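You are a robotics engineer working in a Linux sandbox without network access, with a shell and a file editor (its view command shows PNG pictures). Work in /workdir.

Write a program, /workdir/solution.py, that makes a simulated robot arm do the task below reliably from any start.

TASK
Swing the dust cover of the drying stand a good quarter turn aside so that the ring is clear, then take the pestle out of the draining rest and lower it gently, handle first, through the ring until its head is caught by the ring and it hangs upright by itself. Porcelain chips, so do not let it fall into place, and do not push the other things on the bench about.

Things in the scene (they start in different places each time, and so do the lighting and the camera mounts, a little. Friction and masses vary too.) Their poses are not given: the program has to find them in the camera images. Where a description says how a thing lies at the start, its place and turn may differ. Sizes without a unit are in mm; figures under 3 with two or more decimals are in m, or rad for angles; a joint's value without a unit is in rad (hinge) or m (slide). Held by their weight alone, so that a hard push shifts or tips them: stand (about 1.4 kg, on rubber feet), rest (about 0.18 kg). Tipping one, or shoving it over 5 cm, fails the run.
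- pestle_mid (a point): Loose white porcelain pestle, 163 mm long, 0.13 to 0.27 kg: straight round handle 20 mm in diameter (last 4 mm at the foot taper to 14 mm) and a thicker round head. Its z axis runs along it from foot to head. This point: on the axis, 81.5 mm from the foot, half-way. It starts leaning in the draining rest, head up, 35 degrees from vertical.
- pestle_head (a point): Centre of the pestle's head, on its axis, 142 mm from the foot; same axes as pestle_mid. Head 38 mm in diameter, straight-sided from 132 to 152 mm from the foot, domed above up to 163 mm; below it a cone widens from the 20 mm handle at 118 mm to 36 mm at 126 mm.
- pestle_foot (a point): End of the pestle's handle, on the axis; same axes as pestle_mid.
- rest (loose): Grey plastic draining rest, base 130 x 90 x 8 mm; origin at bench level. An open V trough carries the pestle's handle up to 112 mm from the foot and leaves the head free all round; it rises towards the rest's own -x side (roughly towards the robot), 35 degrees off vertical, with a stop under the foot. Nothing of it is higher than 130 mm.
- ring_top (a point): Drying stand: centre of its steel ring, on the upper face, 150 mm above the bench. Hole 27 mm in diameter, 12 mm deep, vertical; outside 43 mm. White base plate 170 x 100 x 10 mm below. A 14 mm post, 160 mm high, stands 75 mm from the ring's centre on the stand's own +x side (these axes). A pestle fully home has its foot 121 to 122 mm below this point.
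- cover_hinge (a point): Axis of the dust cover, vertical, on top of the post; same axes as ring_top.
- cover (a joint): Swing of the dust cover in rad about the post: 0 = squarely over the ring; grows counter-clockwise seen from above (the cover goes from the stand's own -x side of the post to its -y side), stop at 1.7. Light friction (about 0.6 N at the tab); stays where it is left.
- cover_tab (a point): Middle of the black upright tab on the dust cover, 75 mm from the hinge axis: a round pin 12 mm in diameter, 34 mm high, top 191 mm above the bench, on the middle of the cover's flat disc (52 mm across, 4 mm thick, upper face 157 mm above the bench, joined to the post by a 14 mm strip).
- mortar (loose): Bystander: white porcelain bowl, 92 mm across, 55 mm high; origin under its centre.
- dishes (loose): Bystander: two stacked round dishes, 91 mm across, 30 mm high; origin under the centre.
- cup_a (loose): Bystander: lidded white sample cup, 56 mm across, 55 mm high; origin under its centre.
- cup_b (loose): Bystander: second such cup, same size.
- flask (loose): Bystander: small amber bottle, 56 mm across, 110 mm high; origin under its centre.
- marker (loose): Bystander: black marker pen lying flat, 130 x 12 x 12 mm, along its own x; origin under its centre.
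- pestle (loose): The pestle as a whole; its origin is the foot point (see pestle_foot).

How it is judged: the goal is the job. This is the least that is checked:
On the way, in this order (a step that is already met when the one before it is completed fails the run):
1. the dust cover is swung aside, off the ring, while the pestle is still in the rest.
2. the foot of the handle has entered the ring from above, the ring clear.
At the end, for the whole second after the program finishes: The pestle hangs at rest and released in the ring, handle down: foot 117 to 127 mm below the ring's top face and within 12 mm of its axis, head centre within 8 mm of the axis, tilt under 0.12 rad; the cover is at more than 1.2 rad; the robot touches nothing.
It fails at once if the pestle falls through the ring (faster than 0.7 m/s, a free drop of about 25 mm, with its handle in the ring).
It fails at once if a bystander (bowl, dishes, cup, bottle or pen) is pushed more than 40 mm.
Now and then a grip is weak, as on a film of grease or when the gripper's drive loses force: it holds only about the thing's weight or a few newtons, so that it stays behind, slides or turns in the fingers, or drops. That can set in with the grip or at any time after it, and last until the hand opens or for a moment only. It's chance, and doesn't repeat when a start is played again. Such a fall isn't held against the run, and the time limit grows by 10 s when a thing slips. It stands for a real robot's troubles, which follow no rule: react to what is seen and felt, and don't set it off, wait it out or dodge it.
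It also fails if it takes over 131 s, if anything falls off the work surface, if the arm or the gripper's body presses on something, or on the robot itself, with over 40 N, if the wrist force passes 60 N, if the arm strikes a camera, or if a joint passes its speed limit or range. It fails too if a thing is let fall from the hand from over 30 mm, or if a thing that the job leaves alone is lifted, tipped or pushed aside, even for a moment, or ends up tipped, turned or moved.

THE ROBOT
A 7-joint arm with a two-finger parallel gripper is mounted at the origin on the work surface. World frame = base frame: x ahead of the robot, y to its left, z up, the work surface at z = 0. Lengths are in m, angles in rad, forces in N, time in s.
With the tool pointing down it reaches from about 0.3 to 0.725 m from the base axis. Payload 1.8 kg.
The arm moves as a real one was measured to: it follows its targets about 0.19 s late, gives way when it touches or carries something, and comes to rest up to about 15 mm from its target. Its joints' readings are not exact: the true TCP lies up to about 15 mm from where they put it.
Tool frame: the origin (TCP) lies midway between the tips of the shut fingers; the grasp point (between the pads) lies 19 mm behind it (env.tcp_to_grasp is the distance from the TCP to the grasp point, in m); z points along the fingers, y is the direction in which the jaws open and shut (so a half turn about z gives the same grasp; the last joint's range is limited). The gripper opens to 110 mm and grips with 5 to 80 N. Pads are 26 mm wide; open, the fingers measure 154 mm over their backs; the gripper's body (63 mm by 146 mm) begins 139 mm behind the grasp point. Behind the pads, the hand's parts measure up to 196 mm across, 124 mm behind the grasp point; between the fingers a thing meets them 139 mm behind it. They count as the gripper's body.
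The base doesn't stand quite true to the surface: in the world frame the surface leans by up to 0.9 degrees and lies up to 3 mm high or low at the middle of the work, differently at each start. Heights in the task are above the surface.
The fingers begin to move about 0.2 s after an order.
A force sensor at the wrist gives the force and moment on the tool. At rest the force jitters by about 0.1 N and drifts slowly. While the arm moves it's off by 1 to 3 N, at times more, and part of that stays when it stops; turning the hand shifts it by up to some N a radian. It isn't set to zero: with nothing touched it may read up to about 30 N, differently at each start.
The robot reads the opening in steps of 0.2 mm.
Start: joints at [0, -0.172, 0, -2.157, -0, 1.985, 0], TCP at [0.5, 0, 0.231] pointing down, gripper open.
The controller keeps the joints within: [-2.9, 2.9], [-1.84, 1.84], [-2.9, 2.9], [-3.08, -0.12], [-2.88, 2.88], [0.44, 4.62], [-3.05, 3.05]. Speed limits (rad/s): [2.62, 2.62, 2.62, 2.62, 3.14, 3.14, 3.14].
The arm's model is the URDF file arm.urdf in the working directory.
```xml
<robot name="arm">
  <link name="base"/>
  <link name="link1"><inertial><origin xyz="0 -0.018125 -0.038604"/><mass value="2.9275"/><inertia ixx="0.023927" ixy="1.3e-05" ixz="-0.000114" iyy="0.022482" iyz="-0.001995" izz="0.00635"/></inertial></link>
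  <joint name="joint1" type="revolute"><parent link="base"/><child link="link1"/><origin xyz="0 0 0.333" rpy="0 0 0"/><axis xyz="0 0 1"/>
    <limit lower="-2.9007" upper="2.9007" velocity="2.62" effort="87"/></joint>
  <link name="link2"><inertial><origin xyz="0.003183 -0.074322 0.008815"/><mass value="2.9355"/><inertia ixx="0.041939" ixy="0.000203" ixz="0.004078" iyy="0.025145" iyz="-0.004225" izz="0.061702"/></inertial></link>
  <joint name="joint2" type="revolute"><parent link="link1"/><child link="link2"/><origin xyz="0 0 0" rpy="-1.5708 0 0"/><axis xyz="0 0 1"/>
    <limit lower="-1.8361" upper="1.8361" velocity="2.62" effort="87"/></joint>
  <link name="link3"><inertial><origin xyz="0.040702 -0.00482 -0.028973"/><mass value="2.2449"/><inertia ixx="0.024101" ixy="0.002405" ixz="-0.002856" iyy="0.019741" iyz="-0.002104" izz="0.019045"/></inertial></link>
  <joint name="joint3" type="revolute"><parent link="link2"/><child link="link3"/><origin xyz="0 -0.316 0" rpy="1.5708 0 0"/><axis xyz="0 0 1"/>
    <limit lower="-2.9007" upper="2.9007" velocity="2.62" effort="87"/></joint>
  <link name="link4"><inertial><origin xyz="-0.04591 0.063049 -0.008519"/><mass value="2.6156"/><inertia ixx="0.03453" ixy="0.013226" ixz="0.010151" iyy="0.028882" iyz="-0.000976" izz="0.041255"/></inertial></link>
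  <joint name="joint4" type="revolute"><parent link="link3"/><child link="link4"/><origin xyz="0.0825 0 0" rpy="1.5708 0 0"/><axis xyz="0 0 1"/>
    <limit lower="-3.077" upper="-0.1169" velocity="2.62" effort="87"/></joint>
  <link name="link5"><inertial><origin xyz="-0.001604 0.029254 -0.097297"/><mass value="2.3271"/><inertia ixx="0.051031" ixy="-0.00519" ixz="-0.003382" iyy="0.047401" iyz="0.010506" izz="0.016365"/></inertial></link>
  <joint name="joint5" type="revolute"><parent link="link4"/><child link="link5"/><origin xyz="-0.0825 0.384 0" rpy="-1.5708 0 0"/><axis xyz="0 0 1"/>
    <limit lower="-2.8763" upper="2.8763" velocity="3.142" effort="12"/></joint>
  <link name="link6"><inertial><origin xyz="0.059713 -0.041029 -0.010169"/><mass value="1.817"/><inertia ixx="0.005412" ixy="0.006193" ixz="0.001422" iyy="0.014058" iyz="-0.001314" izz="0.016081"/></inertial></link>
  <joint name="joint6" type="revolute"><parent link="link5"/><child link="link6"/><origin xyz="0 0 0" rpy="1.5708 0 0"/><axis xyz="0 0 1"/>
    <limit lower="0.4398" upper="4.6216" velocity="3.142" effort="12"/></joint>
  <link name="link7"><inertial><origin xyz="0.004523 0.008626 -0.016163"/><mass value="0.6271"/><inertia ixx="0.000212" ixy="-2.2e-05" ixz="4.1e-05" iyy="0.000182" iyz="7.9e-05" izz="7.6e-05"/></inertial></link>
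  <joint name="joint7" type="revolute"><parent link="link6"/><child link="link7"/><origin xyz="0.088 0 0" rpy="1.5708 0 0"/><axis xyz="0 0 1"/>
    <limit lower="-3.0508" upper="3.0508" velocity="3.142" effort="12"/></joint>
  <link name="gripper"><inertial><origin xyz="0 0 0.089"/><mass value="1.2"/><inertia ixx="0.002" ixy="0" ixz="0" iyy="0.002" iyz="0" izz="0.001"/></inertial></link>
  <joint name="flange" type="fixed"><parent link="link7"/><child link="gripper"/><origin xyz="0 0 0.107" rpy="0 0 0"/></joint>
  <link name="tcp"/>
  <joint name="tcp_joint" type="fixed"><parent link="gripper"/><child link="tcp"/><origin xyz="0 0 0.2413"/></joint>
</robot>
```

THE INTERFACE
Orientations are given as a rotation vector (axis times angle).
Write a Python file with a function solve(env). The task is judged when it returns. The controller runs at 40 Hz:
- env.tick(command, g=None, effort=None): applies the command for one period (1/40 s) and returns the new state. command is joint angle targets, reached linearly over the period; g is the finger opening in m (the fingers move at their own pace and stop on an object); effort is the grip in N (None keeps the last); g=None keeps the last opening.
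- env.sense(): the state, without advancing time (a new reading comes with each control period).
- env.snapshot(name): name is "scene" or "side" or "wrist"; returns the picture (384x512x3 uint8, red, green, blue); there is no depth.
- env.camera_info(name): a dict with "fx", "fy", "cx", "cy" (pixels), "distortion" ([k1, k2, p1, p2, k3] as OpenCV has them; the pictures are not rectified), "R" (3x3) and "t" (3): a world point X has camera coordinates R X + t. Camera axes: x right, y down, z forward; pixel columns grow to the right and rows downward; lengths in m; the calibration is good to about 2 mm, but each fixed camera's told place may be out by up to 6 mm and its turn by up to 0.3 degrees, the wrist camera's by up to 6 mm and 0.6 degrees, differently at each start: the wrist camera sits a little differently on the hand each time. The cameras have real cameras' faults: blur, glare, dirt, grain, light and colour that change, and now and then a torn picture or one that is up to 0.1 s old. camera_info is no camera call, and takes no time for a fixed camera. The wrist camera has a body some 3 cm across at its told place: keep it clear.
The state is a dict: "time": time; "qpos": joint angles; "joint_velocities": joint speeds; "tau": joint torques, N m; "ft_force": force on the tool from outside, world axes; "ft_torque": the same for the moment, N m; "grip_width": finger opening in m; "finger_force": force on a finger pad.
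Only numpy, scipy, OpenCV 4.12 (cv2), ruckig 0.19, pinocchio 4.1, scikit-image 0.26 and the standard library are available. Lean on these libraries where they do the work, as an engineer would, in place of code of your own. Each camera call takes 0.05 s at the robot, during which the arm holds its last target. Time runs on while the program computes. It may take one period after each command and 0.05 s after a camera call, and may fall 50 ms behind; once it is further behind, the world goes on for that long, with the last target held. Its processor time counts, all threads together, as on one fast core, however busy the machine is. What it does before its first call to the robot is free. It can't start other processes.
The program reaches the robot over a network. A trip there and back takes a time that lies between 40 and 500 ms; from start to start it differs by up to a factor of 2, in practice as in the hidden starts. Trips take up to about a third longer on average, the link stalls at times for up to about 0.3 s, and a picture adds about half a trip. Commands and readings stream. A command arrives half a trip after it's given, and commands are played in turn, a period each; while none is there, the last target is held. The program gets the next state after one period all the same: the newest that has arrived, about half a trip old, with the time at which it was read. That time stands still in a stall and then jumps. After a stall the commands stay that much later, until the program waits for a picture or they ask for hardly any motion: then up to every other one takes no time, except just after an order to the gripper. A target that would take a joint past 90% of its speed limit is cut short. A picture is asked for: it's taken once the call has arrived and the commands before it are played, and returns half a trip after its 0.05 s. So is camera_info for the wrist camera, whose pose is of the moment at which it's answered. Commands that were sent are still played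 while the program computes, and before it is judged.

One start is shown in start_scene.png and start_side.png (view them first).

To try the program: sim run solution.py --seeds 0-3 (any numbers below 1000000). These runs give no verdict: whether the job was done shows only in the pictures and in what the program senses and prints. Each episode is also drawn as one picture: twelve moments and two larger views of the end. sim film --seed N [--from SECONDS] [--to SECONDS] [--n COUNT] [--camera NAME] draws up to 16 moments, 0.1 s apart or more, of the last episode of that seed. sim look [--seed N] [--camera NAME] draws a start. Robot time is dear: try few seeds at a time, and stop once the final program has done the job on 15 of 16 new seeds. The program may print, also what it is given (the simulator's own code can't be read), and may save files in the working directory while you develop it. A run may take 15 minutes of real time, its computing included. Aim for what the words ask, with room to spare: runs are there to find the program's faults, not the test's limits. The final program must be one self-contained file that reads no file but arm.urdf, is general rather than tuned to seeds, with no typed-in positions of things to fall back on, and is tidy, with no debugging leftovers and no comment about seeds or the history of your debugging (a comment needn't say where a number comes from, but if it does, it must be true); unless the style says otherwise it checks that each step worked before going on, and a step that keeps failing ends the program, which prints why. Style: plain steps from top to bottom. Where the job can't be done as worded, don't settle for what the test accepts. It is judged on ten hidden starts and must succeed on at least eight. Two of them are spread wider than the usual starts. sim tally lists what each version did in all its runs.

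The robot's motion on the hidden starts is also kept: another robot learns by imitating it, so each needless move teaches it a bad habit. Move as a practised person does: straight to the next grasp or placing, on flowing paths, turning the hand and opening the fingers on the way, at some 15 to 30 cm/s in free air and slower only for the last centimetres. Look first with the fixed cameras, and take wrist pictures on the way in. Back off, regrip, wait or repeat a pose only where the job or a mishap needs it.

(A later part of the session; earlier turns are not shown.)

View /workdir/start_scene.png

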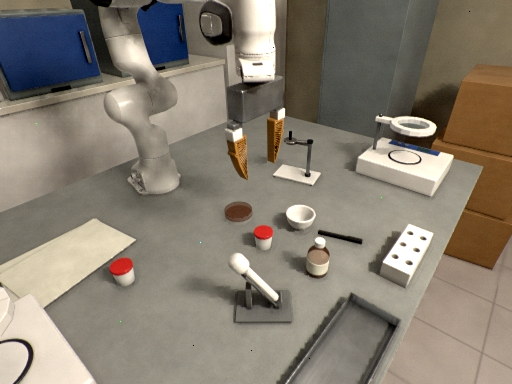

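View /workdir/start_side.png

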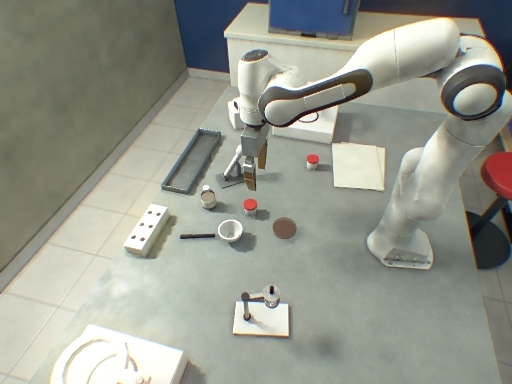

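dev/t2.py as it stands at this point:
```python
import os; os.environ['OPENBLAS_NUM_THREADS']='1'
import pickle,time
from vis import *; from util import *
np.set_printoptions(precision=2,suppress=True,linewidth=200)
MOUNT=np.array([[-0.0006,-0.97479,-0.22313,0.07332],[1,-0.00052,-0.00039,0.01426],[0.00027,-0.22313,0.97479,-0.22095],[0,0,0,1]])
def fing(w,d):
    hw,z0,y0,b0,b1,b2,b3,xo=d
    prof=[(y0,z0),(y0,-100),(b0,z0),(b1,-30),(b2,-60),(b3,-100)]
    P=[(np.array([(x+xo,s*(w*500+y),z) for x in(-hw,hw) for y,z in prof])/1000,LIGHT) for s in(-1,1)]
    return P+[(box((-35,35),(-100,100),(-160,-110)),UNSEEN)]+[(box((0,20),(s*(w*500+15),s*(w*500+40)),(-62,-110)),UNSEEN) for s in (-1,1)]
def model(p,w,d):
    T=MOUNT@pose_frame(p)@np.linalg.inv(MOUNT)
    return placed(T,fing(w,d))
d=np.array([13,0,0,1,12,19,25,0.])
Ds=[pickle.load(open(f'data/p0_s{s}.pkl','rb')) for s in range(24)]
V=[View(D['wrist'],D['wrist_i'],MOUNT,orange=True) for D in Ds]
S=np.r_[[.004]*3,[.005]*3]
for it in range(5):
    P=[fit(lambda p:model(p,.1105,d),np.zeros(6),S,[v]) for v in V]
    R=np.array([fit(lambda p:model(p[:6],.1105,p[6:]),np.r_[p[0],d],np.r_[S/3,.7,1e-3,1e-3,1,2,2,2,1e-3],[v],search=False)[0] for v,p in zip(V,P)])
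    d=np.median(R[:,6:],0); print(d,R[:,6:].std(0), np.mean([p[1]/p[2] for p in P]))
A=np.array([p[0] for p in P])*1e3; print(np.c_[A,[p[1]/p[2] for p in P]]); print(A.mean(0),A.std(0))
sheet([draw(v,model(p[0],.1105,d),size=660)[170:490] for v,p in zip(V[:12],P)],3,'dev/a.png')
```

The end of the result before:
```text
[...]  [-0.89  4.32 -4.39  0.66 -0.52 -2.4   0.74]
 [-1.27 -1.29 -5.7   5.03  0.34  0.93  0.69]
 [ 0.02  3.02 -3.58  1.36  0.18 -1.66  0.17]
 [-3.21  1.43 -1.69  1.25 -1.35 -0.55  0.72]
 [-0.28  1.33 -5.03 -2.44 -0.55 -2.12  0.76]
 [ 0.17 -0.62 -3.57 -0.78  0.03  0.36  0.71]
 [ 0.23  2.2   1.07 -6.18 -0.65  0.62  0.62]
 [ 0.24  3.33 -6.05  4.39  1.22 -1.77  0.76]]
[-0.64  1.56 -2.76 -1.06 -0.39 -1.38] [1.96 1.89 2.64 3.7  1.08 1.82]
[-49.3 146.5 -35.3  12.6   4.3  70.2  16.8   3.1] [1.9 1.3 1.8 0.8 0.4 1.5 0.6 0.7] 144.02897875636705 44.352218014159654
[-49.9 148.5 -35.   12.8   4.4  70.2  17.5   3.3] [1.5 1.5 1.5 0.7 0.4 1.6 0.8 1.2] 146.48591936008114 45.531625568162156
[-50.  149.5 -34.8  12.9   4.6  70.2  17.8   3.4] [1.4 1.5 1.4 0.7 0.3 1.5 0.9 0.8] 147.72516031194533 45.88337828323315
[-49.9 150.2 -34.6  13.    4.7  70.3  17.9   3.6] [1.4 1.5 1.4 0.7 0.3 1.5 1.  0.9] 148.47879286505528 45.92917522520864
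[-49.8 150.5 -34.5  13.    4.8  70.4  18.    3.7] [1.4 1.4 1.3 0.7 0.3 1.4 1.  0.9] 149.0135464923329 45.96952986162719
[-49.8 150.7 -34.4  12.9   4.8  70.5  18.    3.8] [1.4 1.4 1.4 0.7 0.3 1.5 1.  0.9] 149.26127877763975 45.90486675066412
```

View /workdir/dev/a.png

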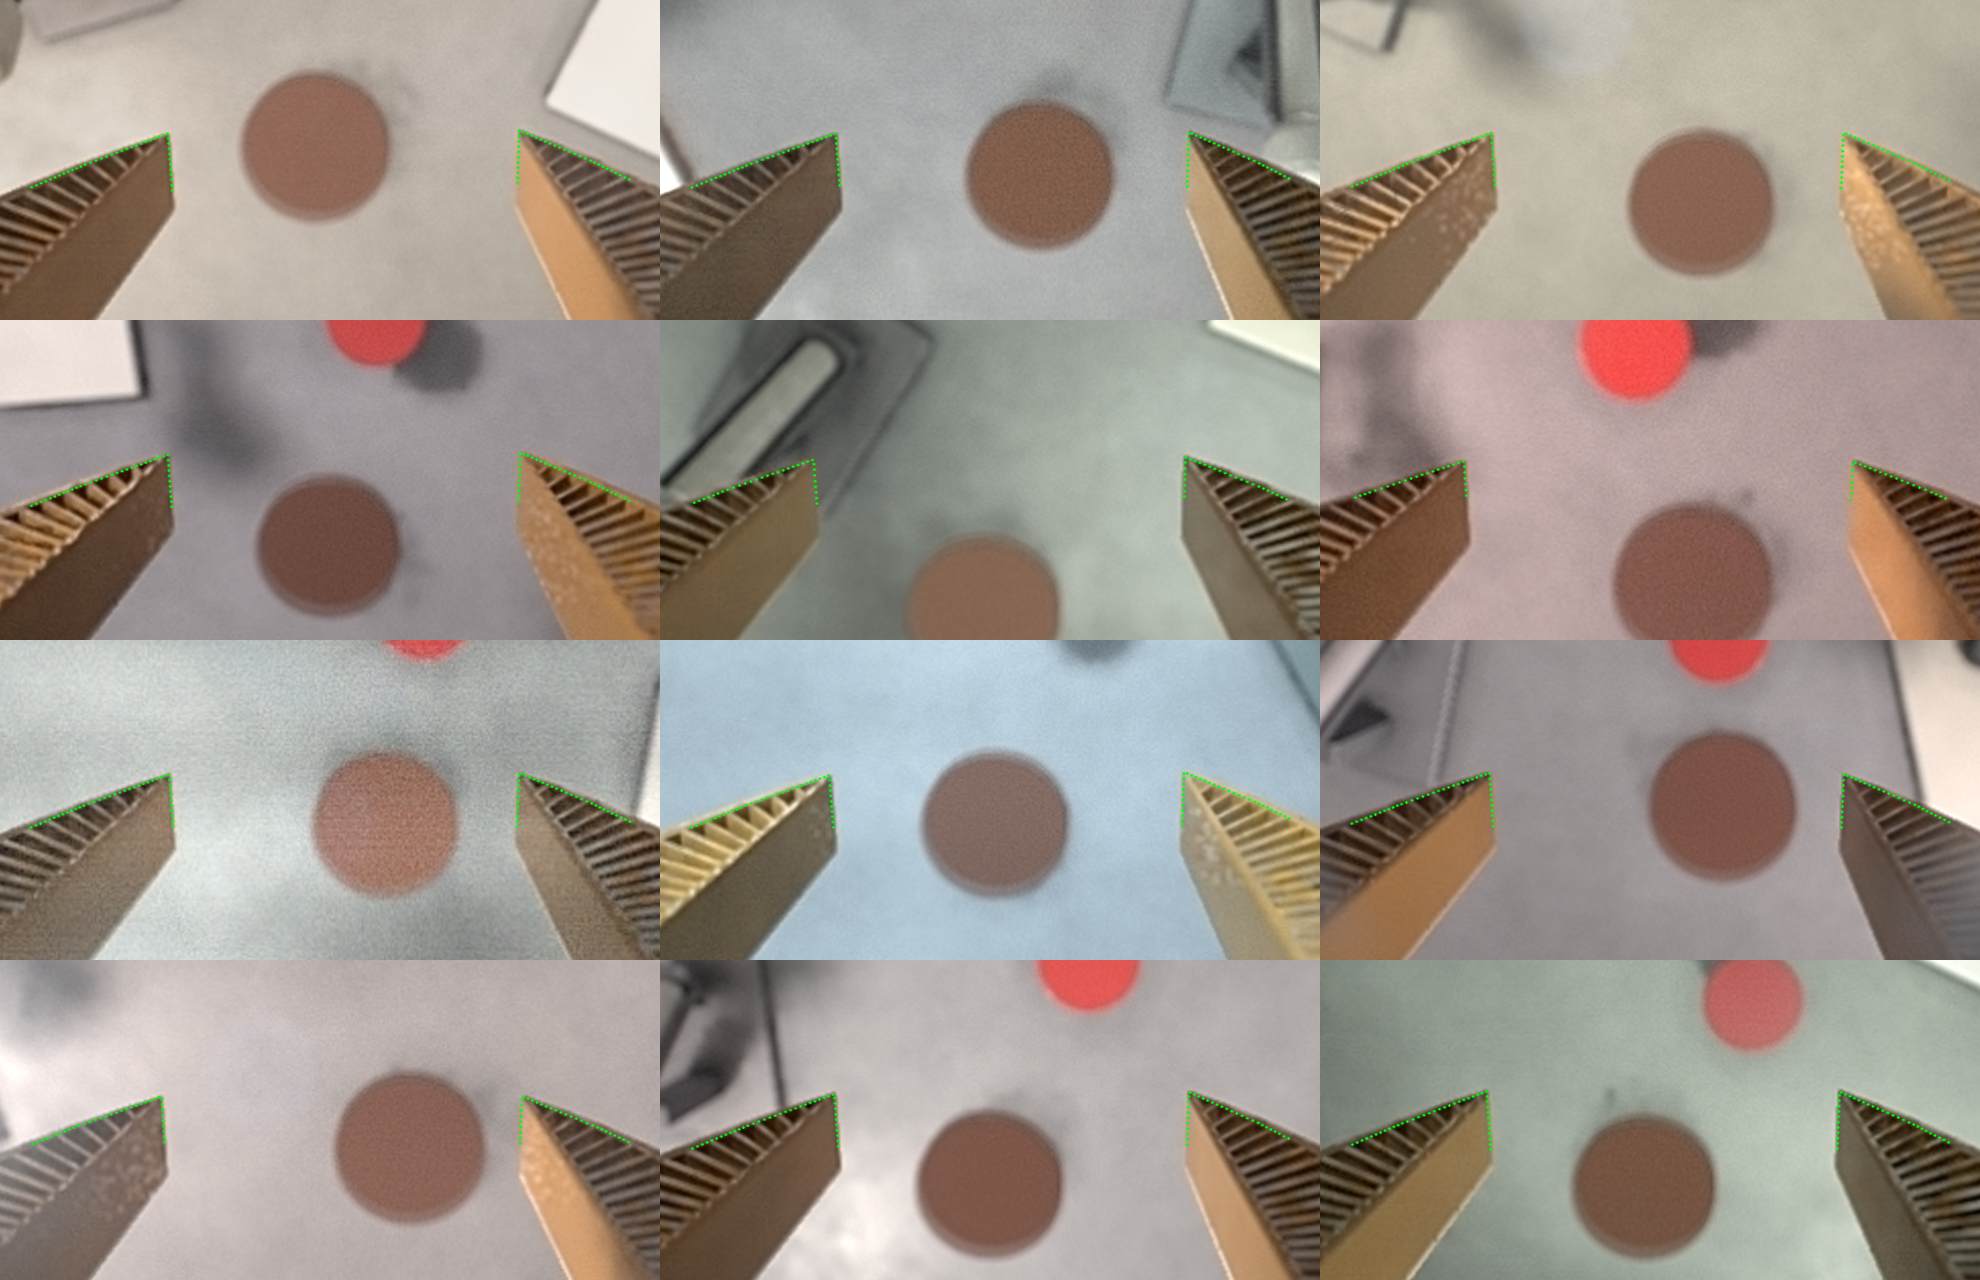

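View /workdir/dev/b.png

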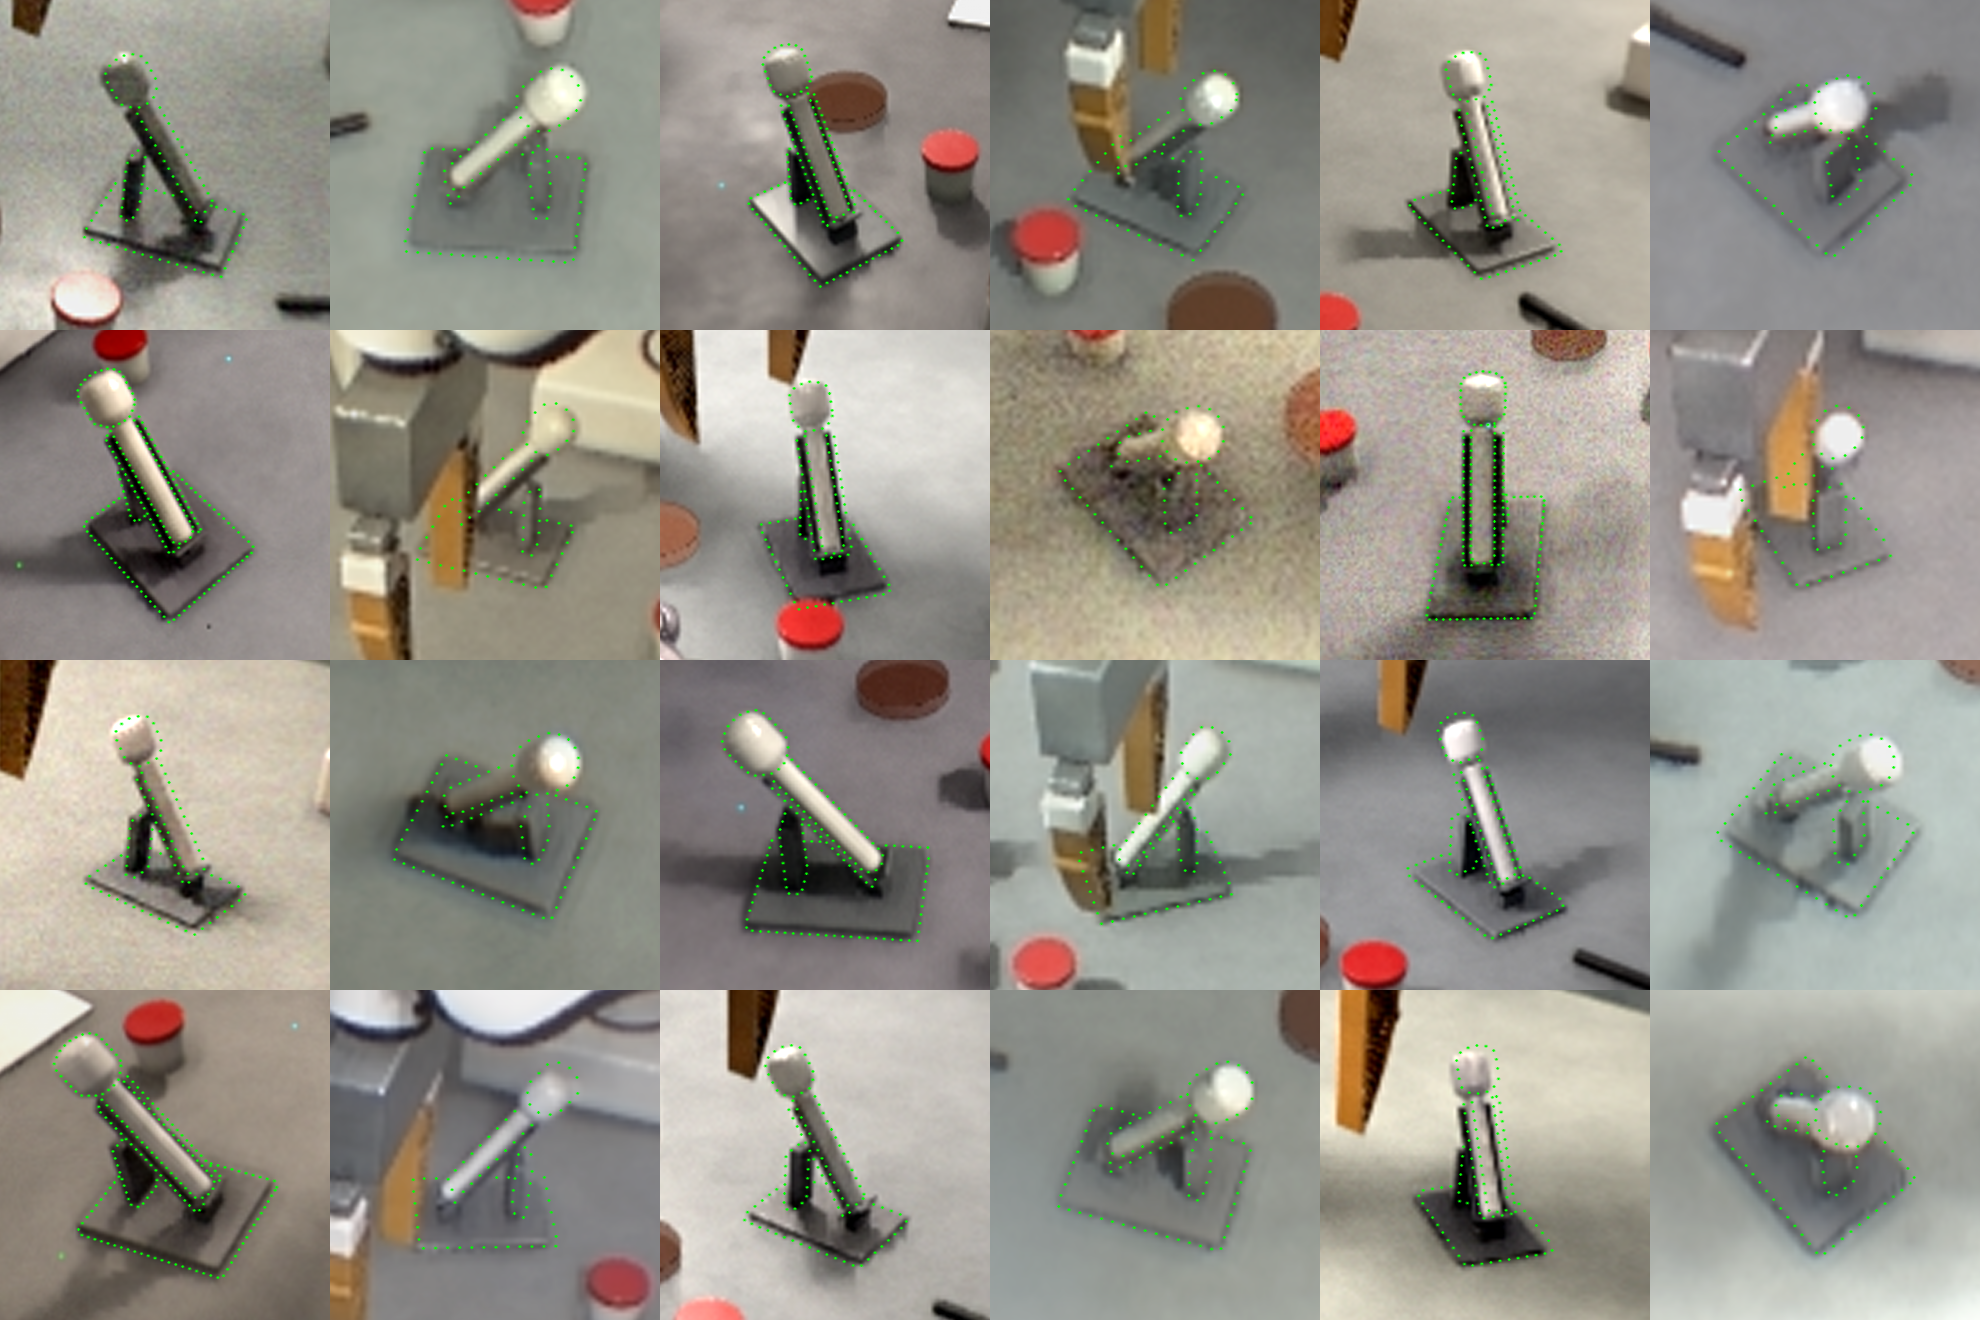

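```bash
cd /workdir; python - <<'E'
s=open('dev/t2.py').read()
s=s.replace("prof=[(y0,z0),(y0,-100),(b0,z0),(b1,-30),(b2,-60),(b3,-100)]","prof=[(y0,z0),(y0,-118),(b0,z0),(b1,-25),(b2,-50),(b3,-75),(33,-118)]")
s=s.replace("return P+[(box((-35,35),(-100,100),(-160,-110)),UNSEEN)]+[(box((0,20),(s*(w*500+15),s*(w*500+40)),(-62,-110)),UNSEEN) for s in (-1,1)]",
"return P+[(box((-25,17),(s*(w*500-4),s*(w*500+45)),(-114,-135)),UNSEEN) for s in (-1,1)]+[(box((0,16),(s*(w*500+20),s*(w*500+45)),(-72,-115)),UNSEEN) for s in (-1,1)]+[(box((-35,37),(-100,100),(-158,)),UNSEEN)]")
s=s.replace("d=np.array([13,0,0,1,12,19,25,0.])","d=np.array([13,0,0,.5,12,22,29,0.])")
s=s.replace("zip(V[:12],P)","zip(V[12:],P[12:])").replace("size=660)[170:490]","size=660)[120:520]")
open('dev/t2.py','w').write(s)
E
python dev/t2.py
```

View /workdir/dev/a.png

```text
[12.28  0.   -0.    0.03 12.   23.53 30.62 -0.  ] [0.19 0.   0.   0.32 0.37 0.84 0.81 0.  ] 0.50957139868701
[12.16  0.   -0.   -0.01 12.   24.12 31.81 -0.  ] [0.14 0.   0.   0.2  0.27 0.62 0.67 0.  ] 0.7060731154182905
[12.13  0.   -0.   -0.06 12.   24.32 32.45 -0.  ] [0.15 0.   0.   0.17 0.39 0.46 0.52 0.  ] 0.7291781167422928
[12.1   0.   -0.   -0.06 12.   24.41 32.88 -0.  ] [0.15 0.   0.   0.11 0.38 0.45 0.51 0.  ] 0.7355632123424348
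[12.09  0.   -0.   -0.06 12.   24.48 33.18 -0.  ] [0.15 0.   0.   0.11 0.36 0.42 0.49 0.  ] 0.7376533319801867
[[  1.65   3.    -2.6   -8.62  -5.16  -1.85   0.85]
 [ -3.82   2.35  -3.18  -2.5   -3.34  -2.01   0.83]
 [  0.     3.63   0.84   0.89   1.85  -0.17   0.77]
 [ -1.21  -0.21  -4.46  -9.06   0.05  -2.45   0.71]
 [ -0.97  -1.8    1.84  -4.85   1.54   1.29   0.66]
 [  0.76  -4.64  -1.02   0.93   0.35   0.4    0.76]
 [  1.59   1.15  -6.56  -3.28  -2.31  -2.19   0.78]
 [ -3.4    0.01  -4.63 -10.42   3.95  -3.38   0.71]
 [ -3.17   0.9   -3.13   3.37   4.15  -4.02   0.77]
 [  2.85  -0.08  -2.93   0.62  -3.17   0.4    0.61]
 [ -3.8    2.56   0.38  -4.09  -3.63  -0.9    0.79]
 [ -0.14   4.01   0.19   1.62   8.18  -0.94   0.72]
 [ -1.    -0.51  -7.07   0.93  -1.15   0.62   0.79]
 [  1.99   1.08  -5.67   1.63   3.73   1.76   0.74]
 [  0.57   2.52  -1.98  -1.62  -0.48  -0.98   0.69]
 [ -5.32  -0.23  -6.16   3.1   -2.38  -4.77   0.74]
 [ -1.88   3.74  -4.82   2.48   3.16  -1.91   0.84]
 [ -0.9   -2.77  -6.72   5.69  -0.41  -1.85   0.77]
 [  1.02   3.5   -3.2    3.05  -2.74  -2.5    0.41]
 [ -4.02   1.48  -2.1    3.6    1.46   2.58   0.78]
 [ -0.59   0.51  -5.95  -2.57   0.44  -2.39   0.76]
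 [ -0.95  -1.14  -3.83  -1.84   3.62   0.99   0.71]
 [ -0.41   1.26   0.79  -9.85   0.99   0.54   0.73]
 [ -0.23   1.92  -6.11   4.25   3.09  -5.01   0.78]]
[-0.89  0.93 -3.25 -1.11  0.49 -1.2 ] [2.09 2.12 2.63 4.61 3.1  1.98]
```

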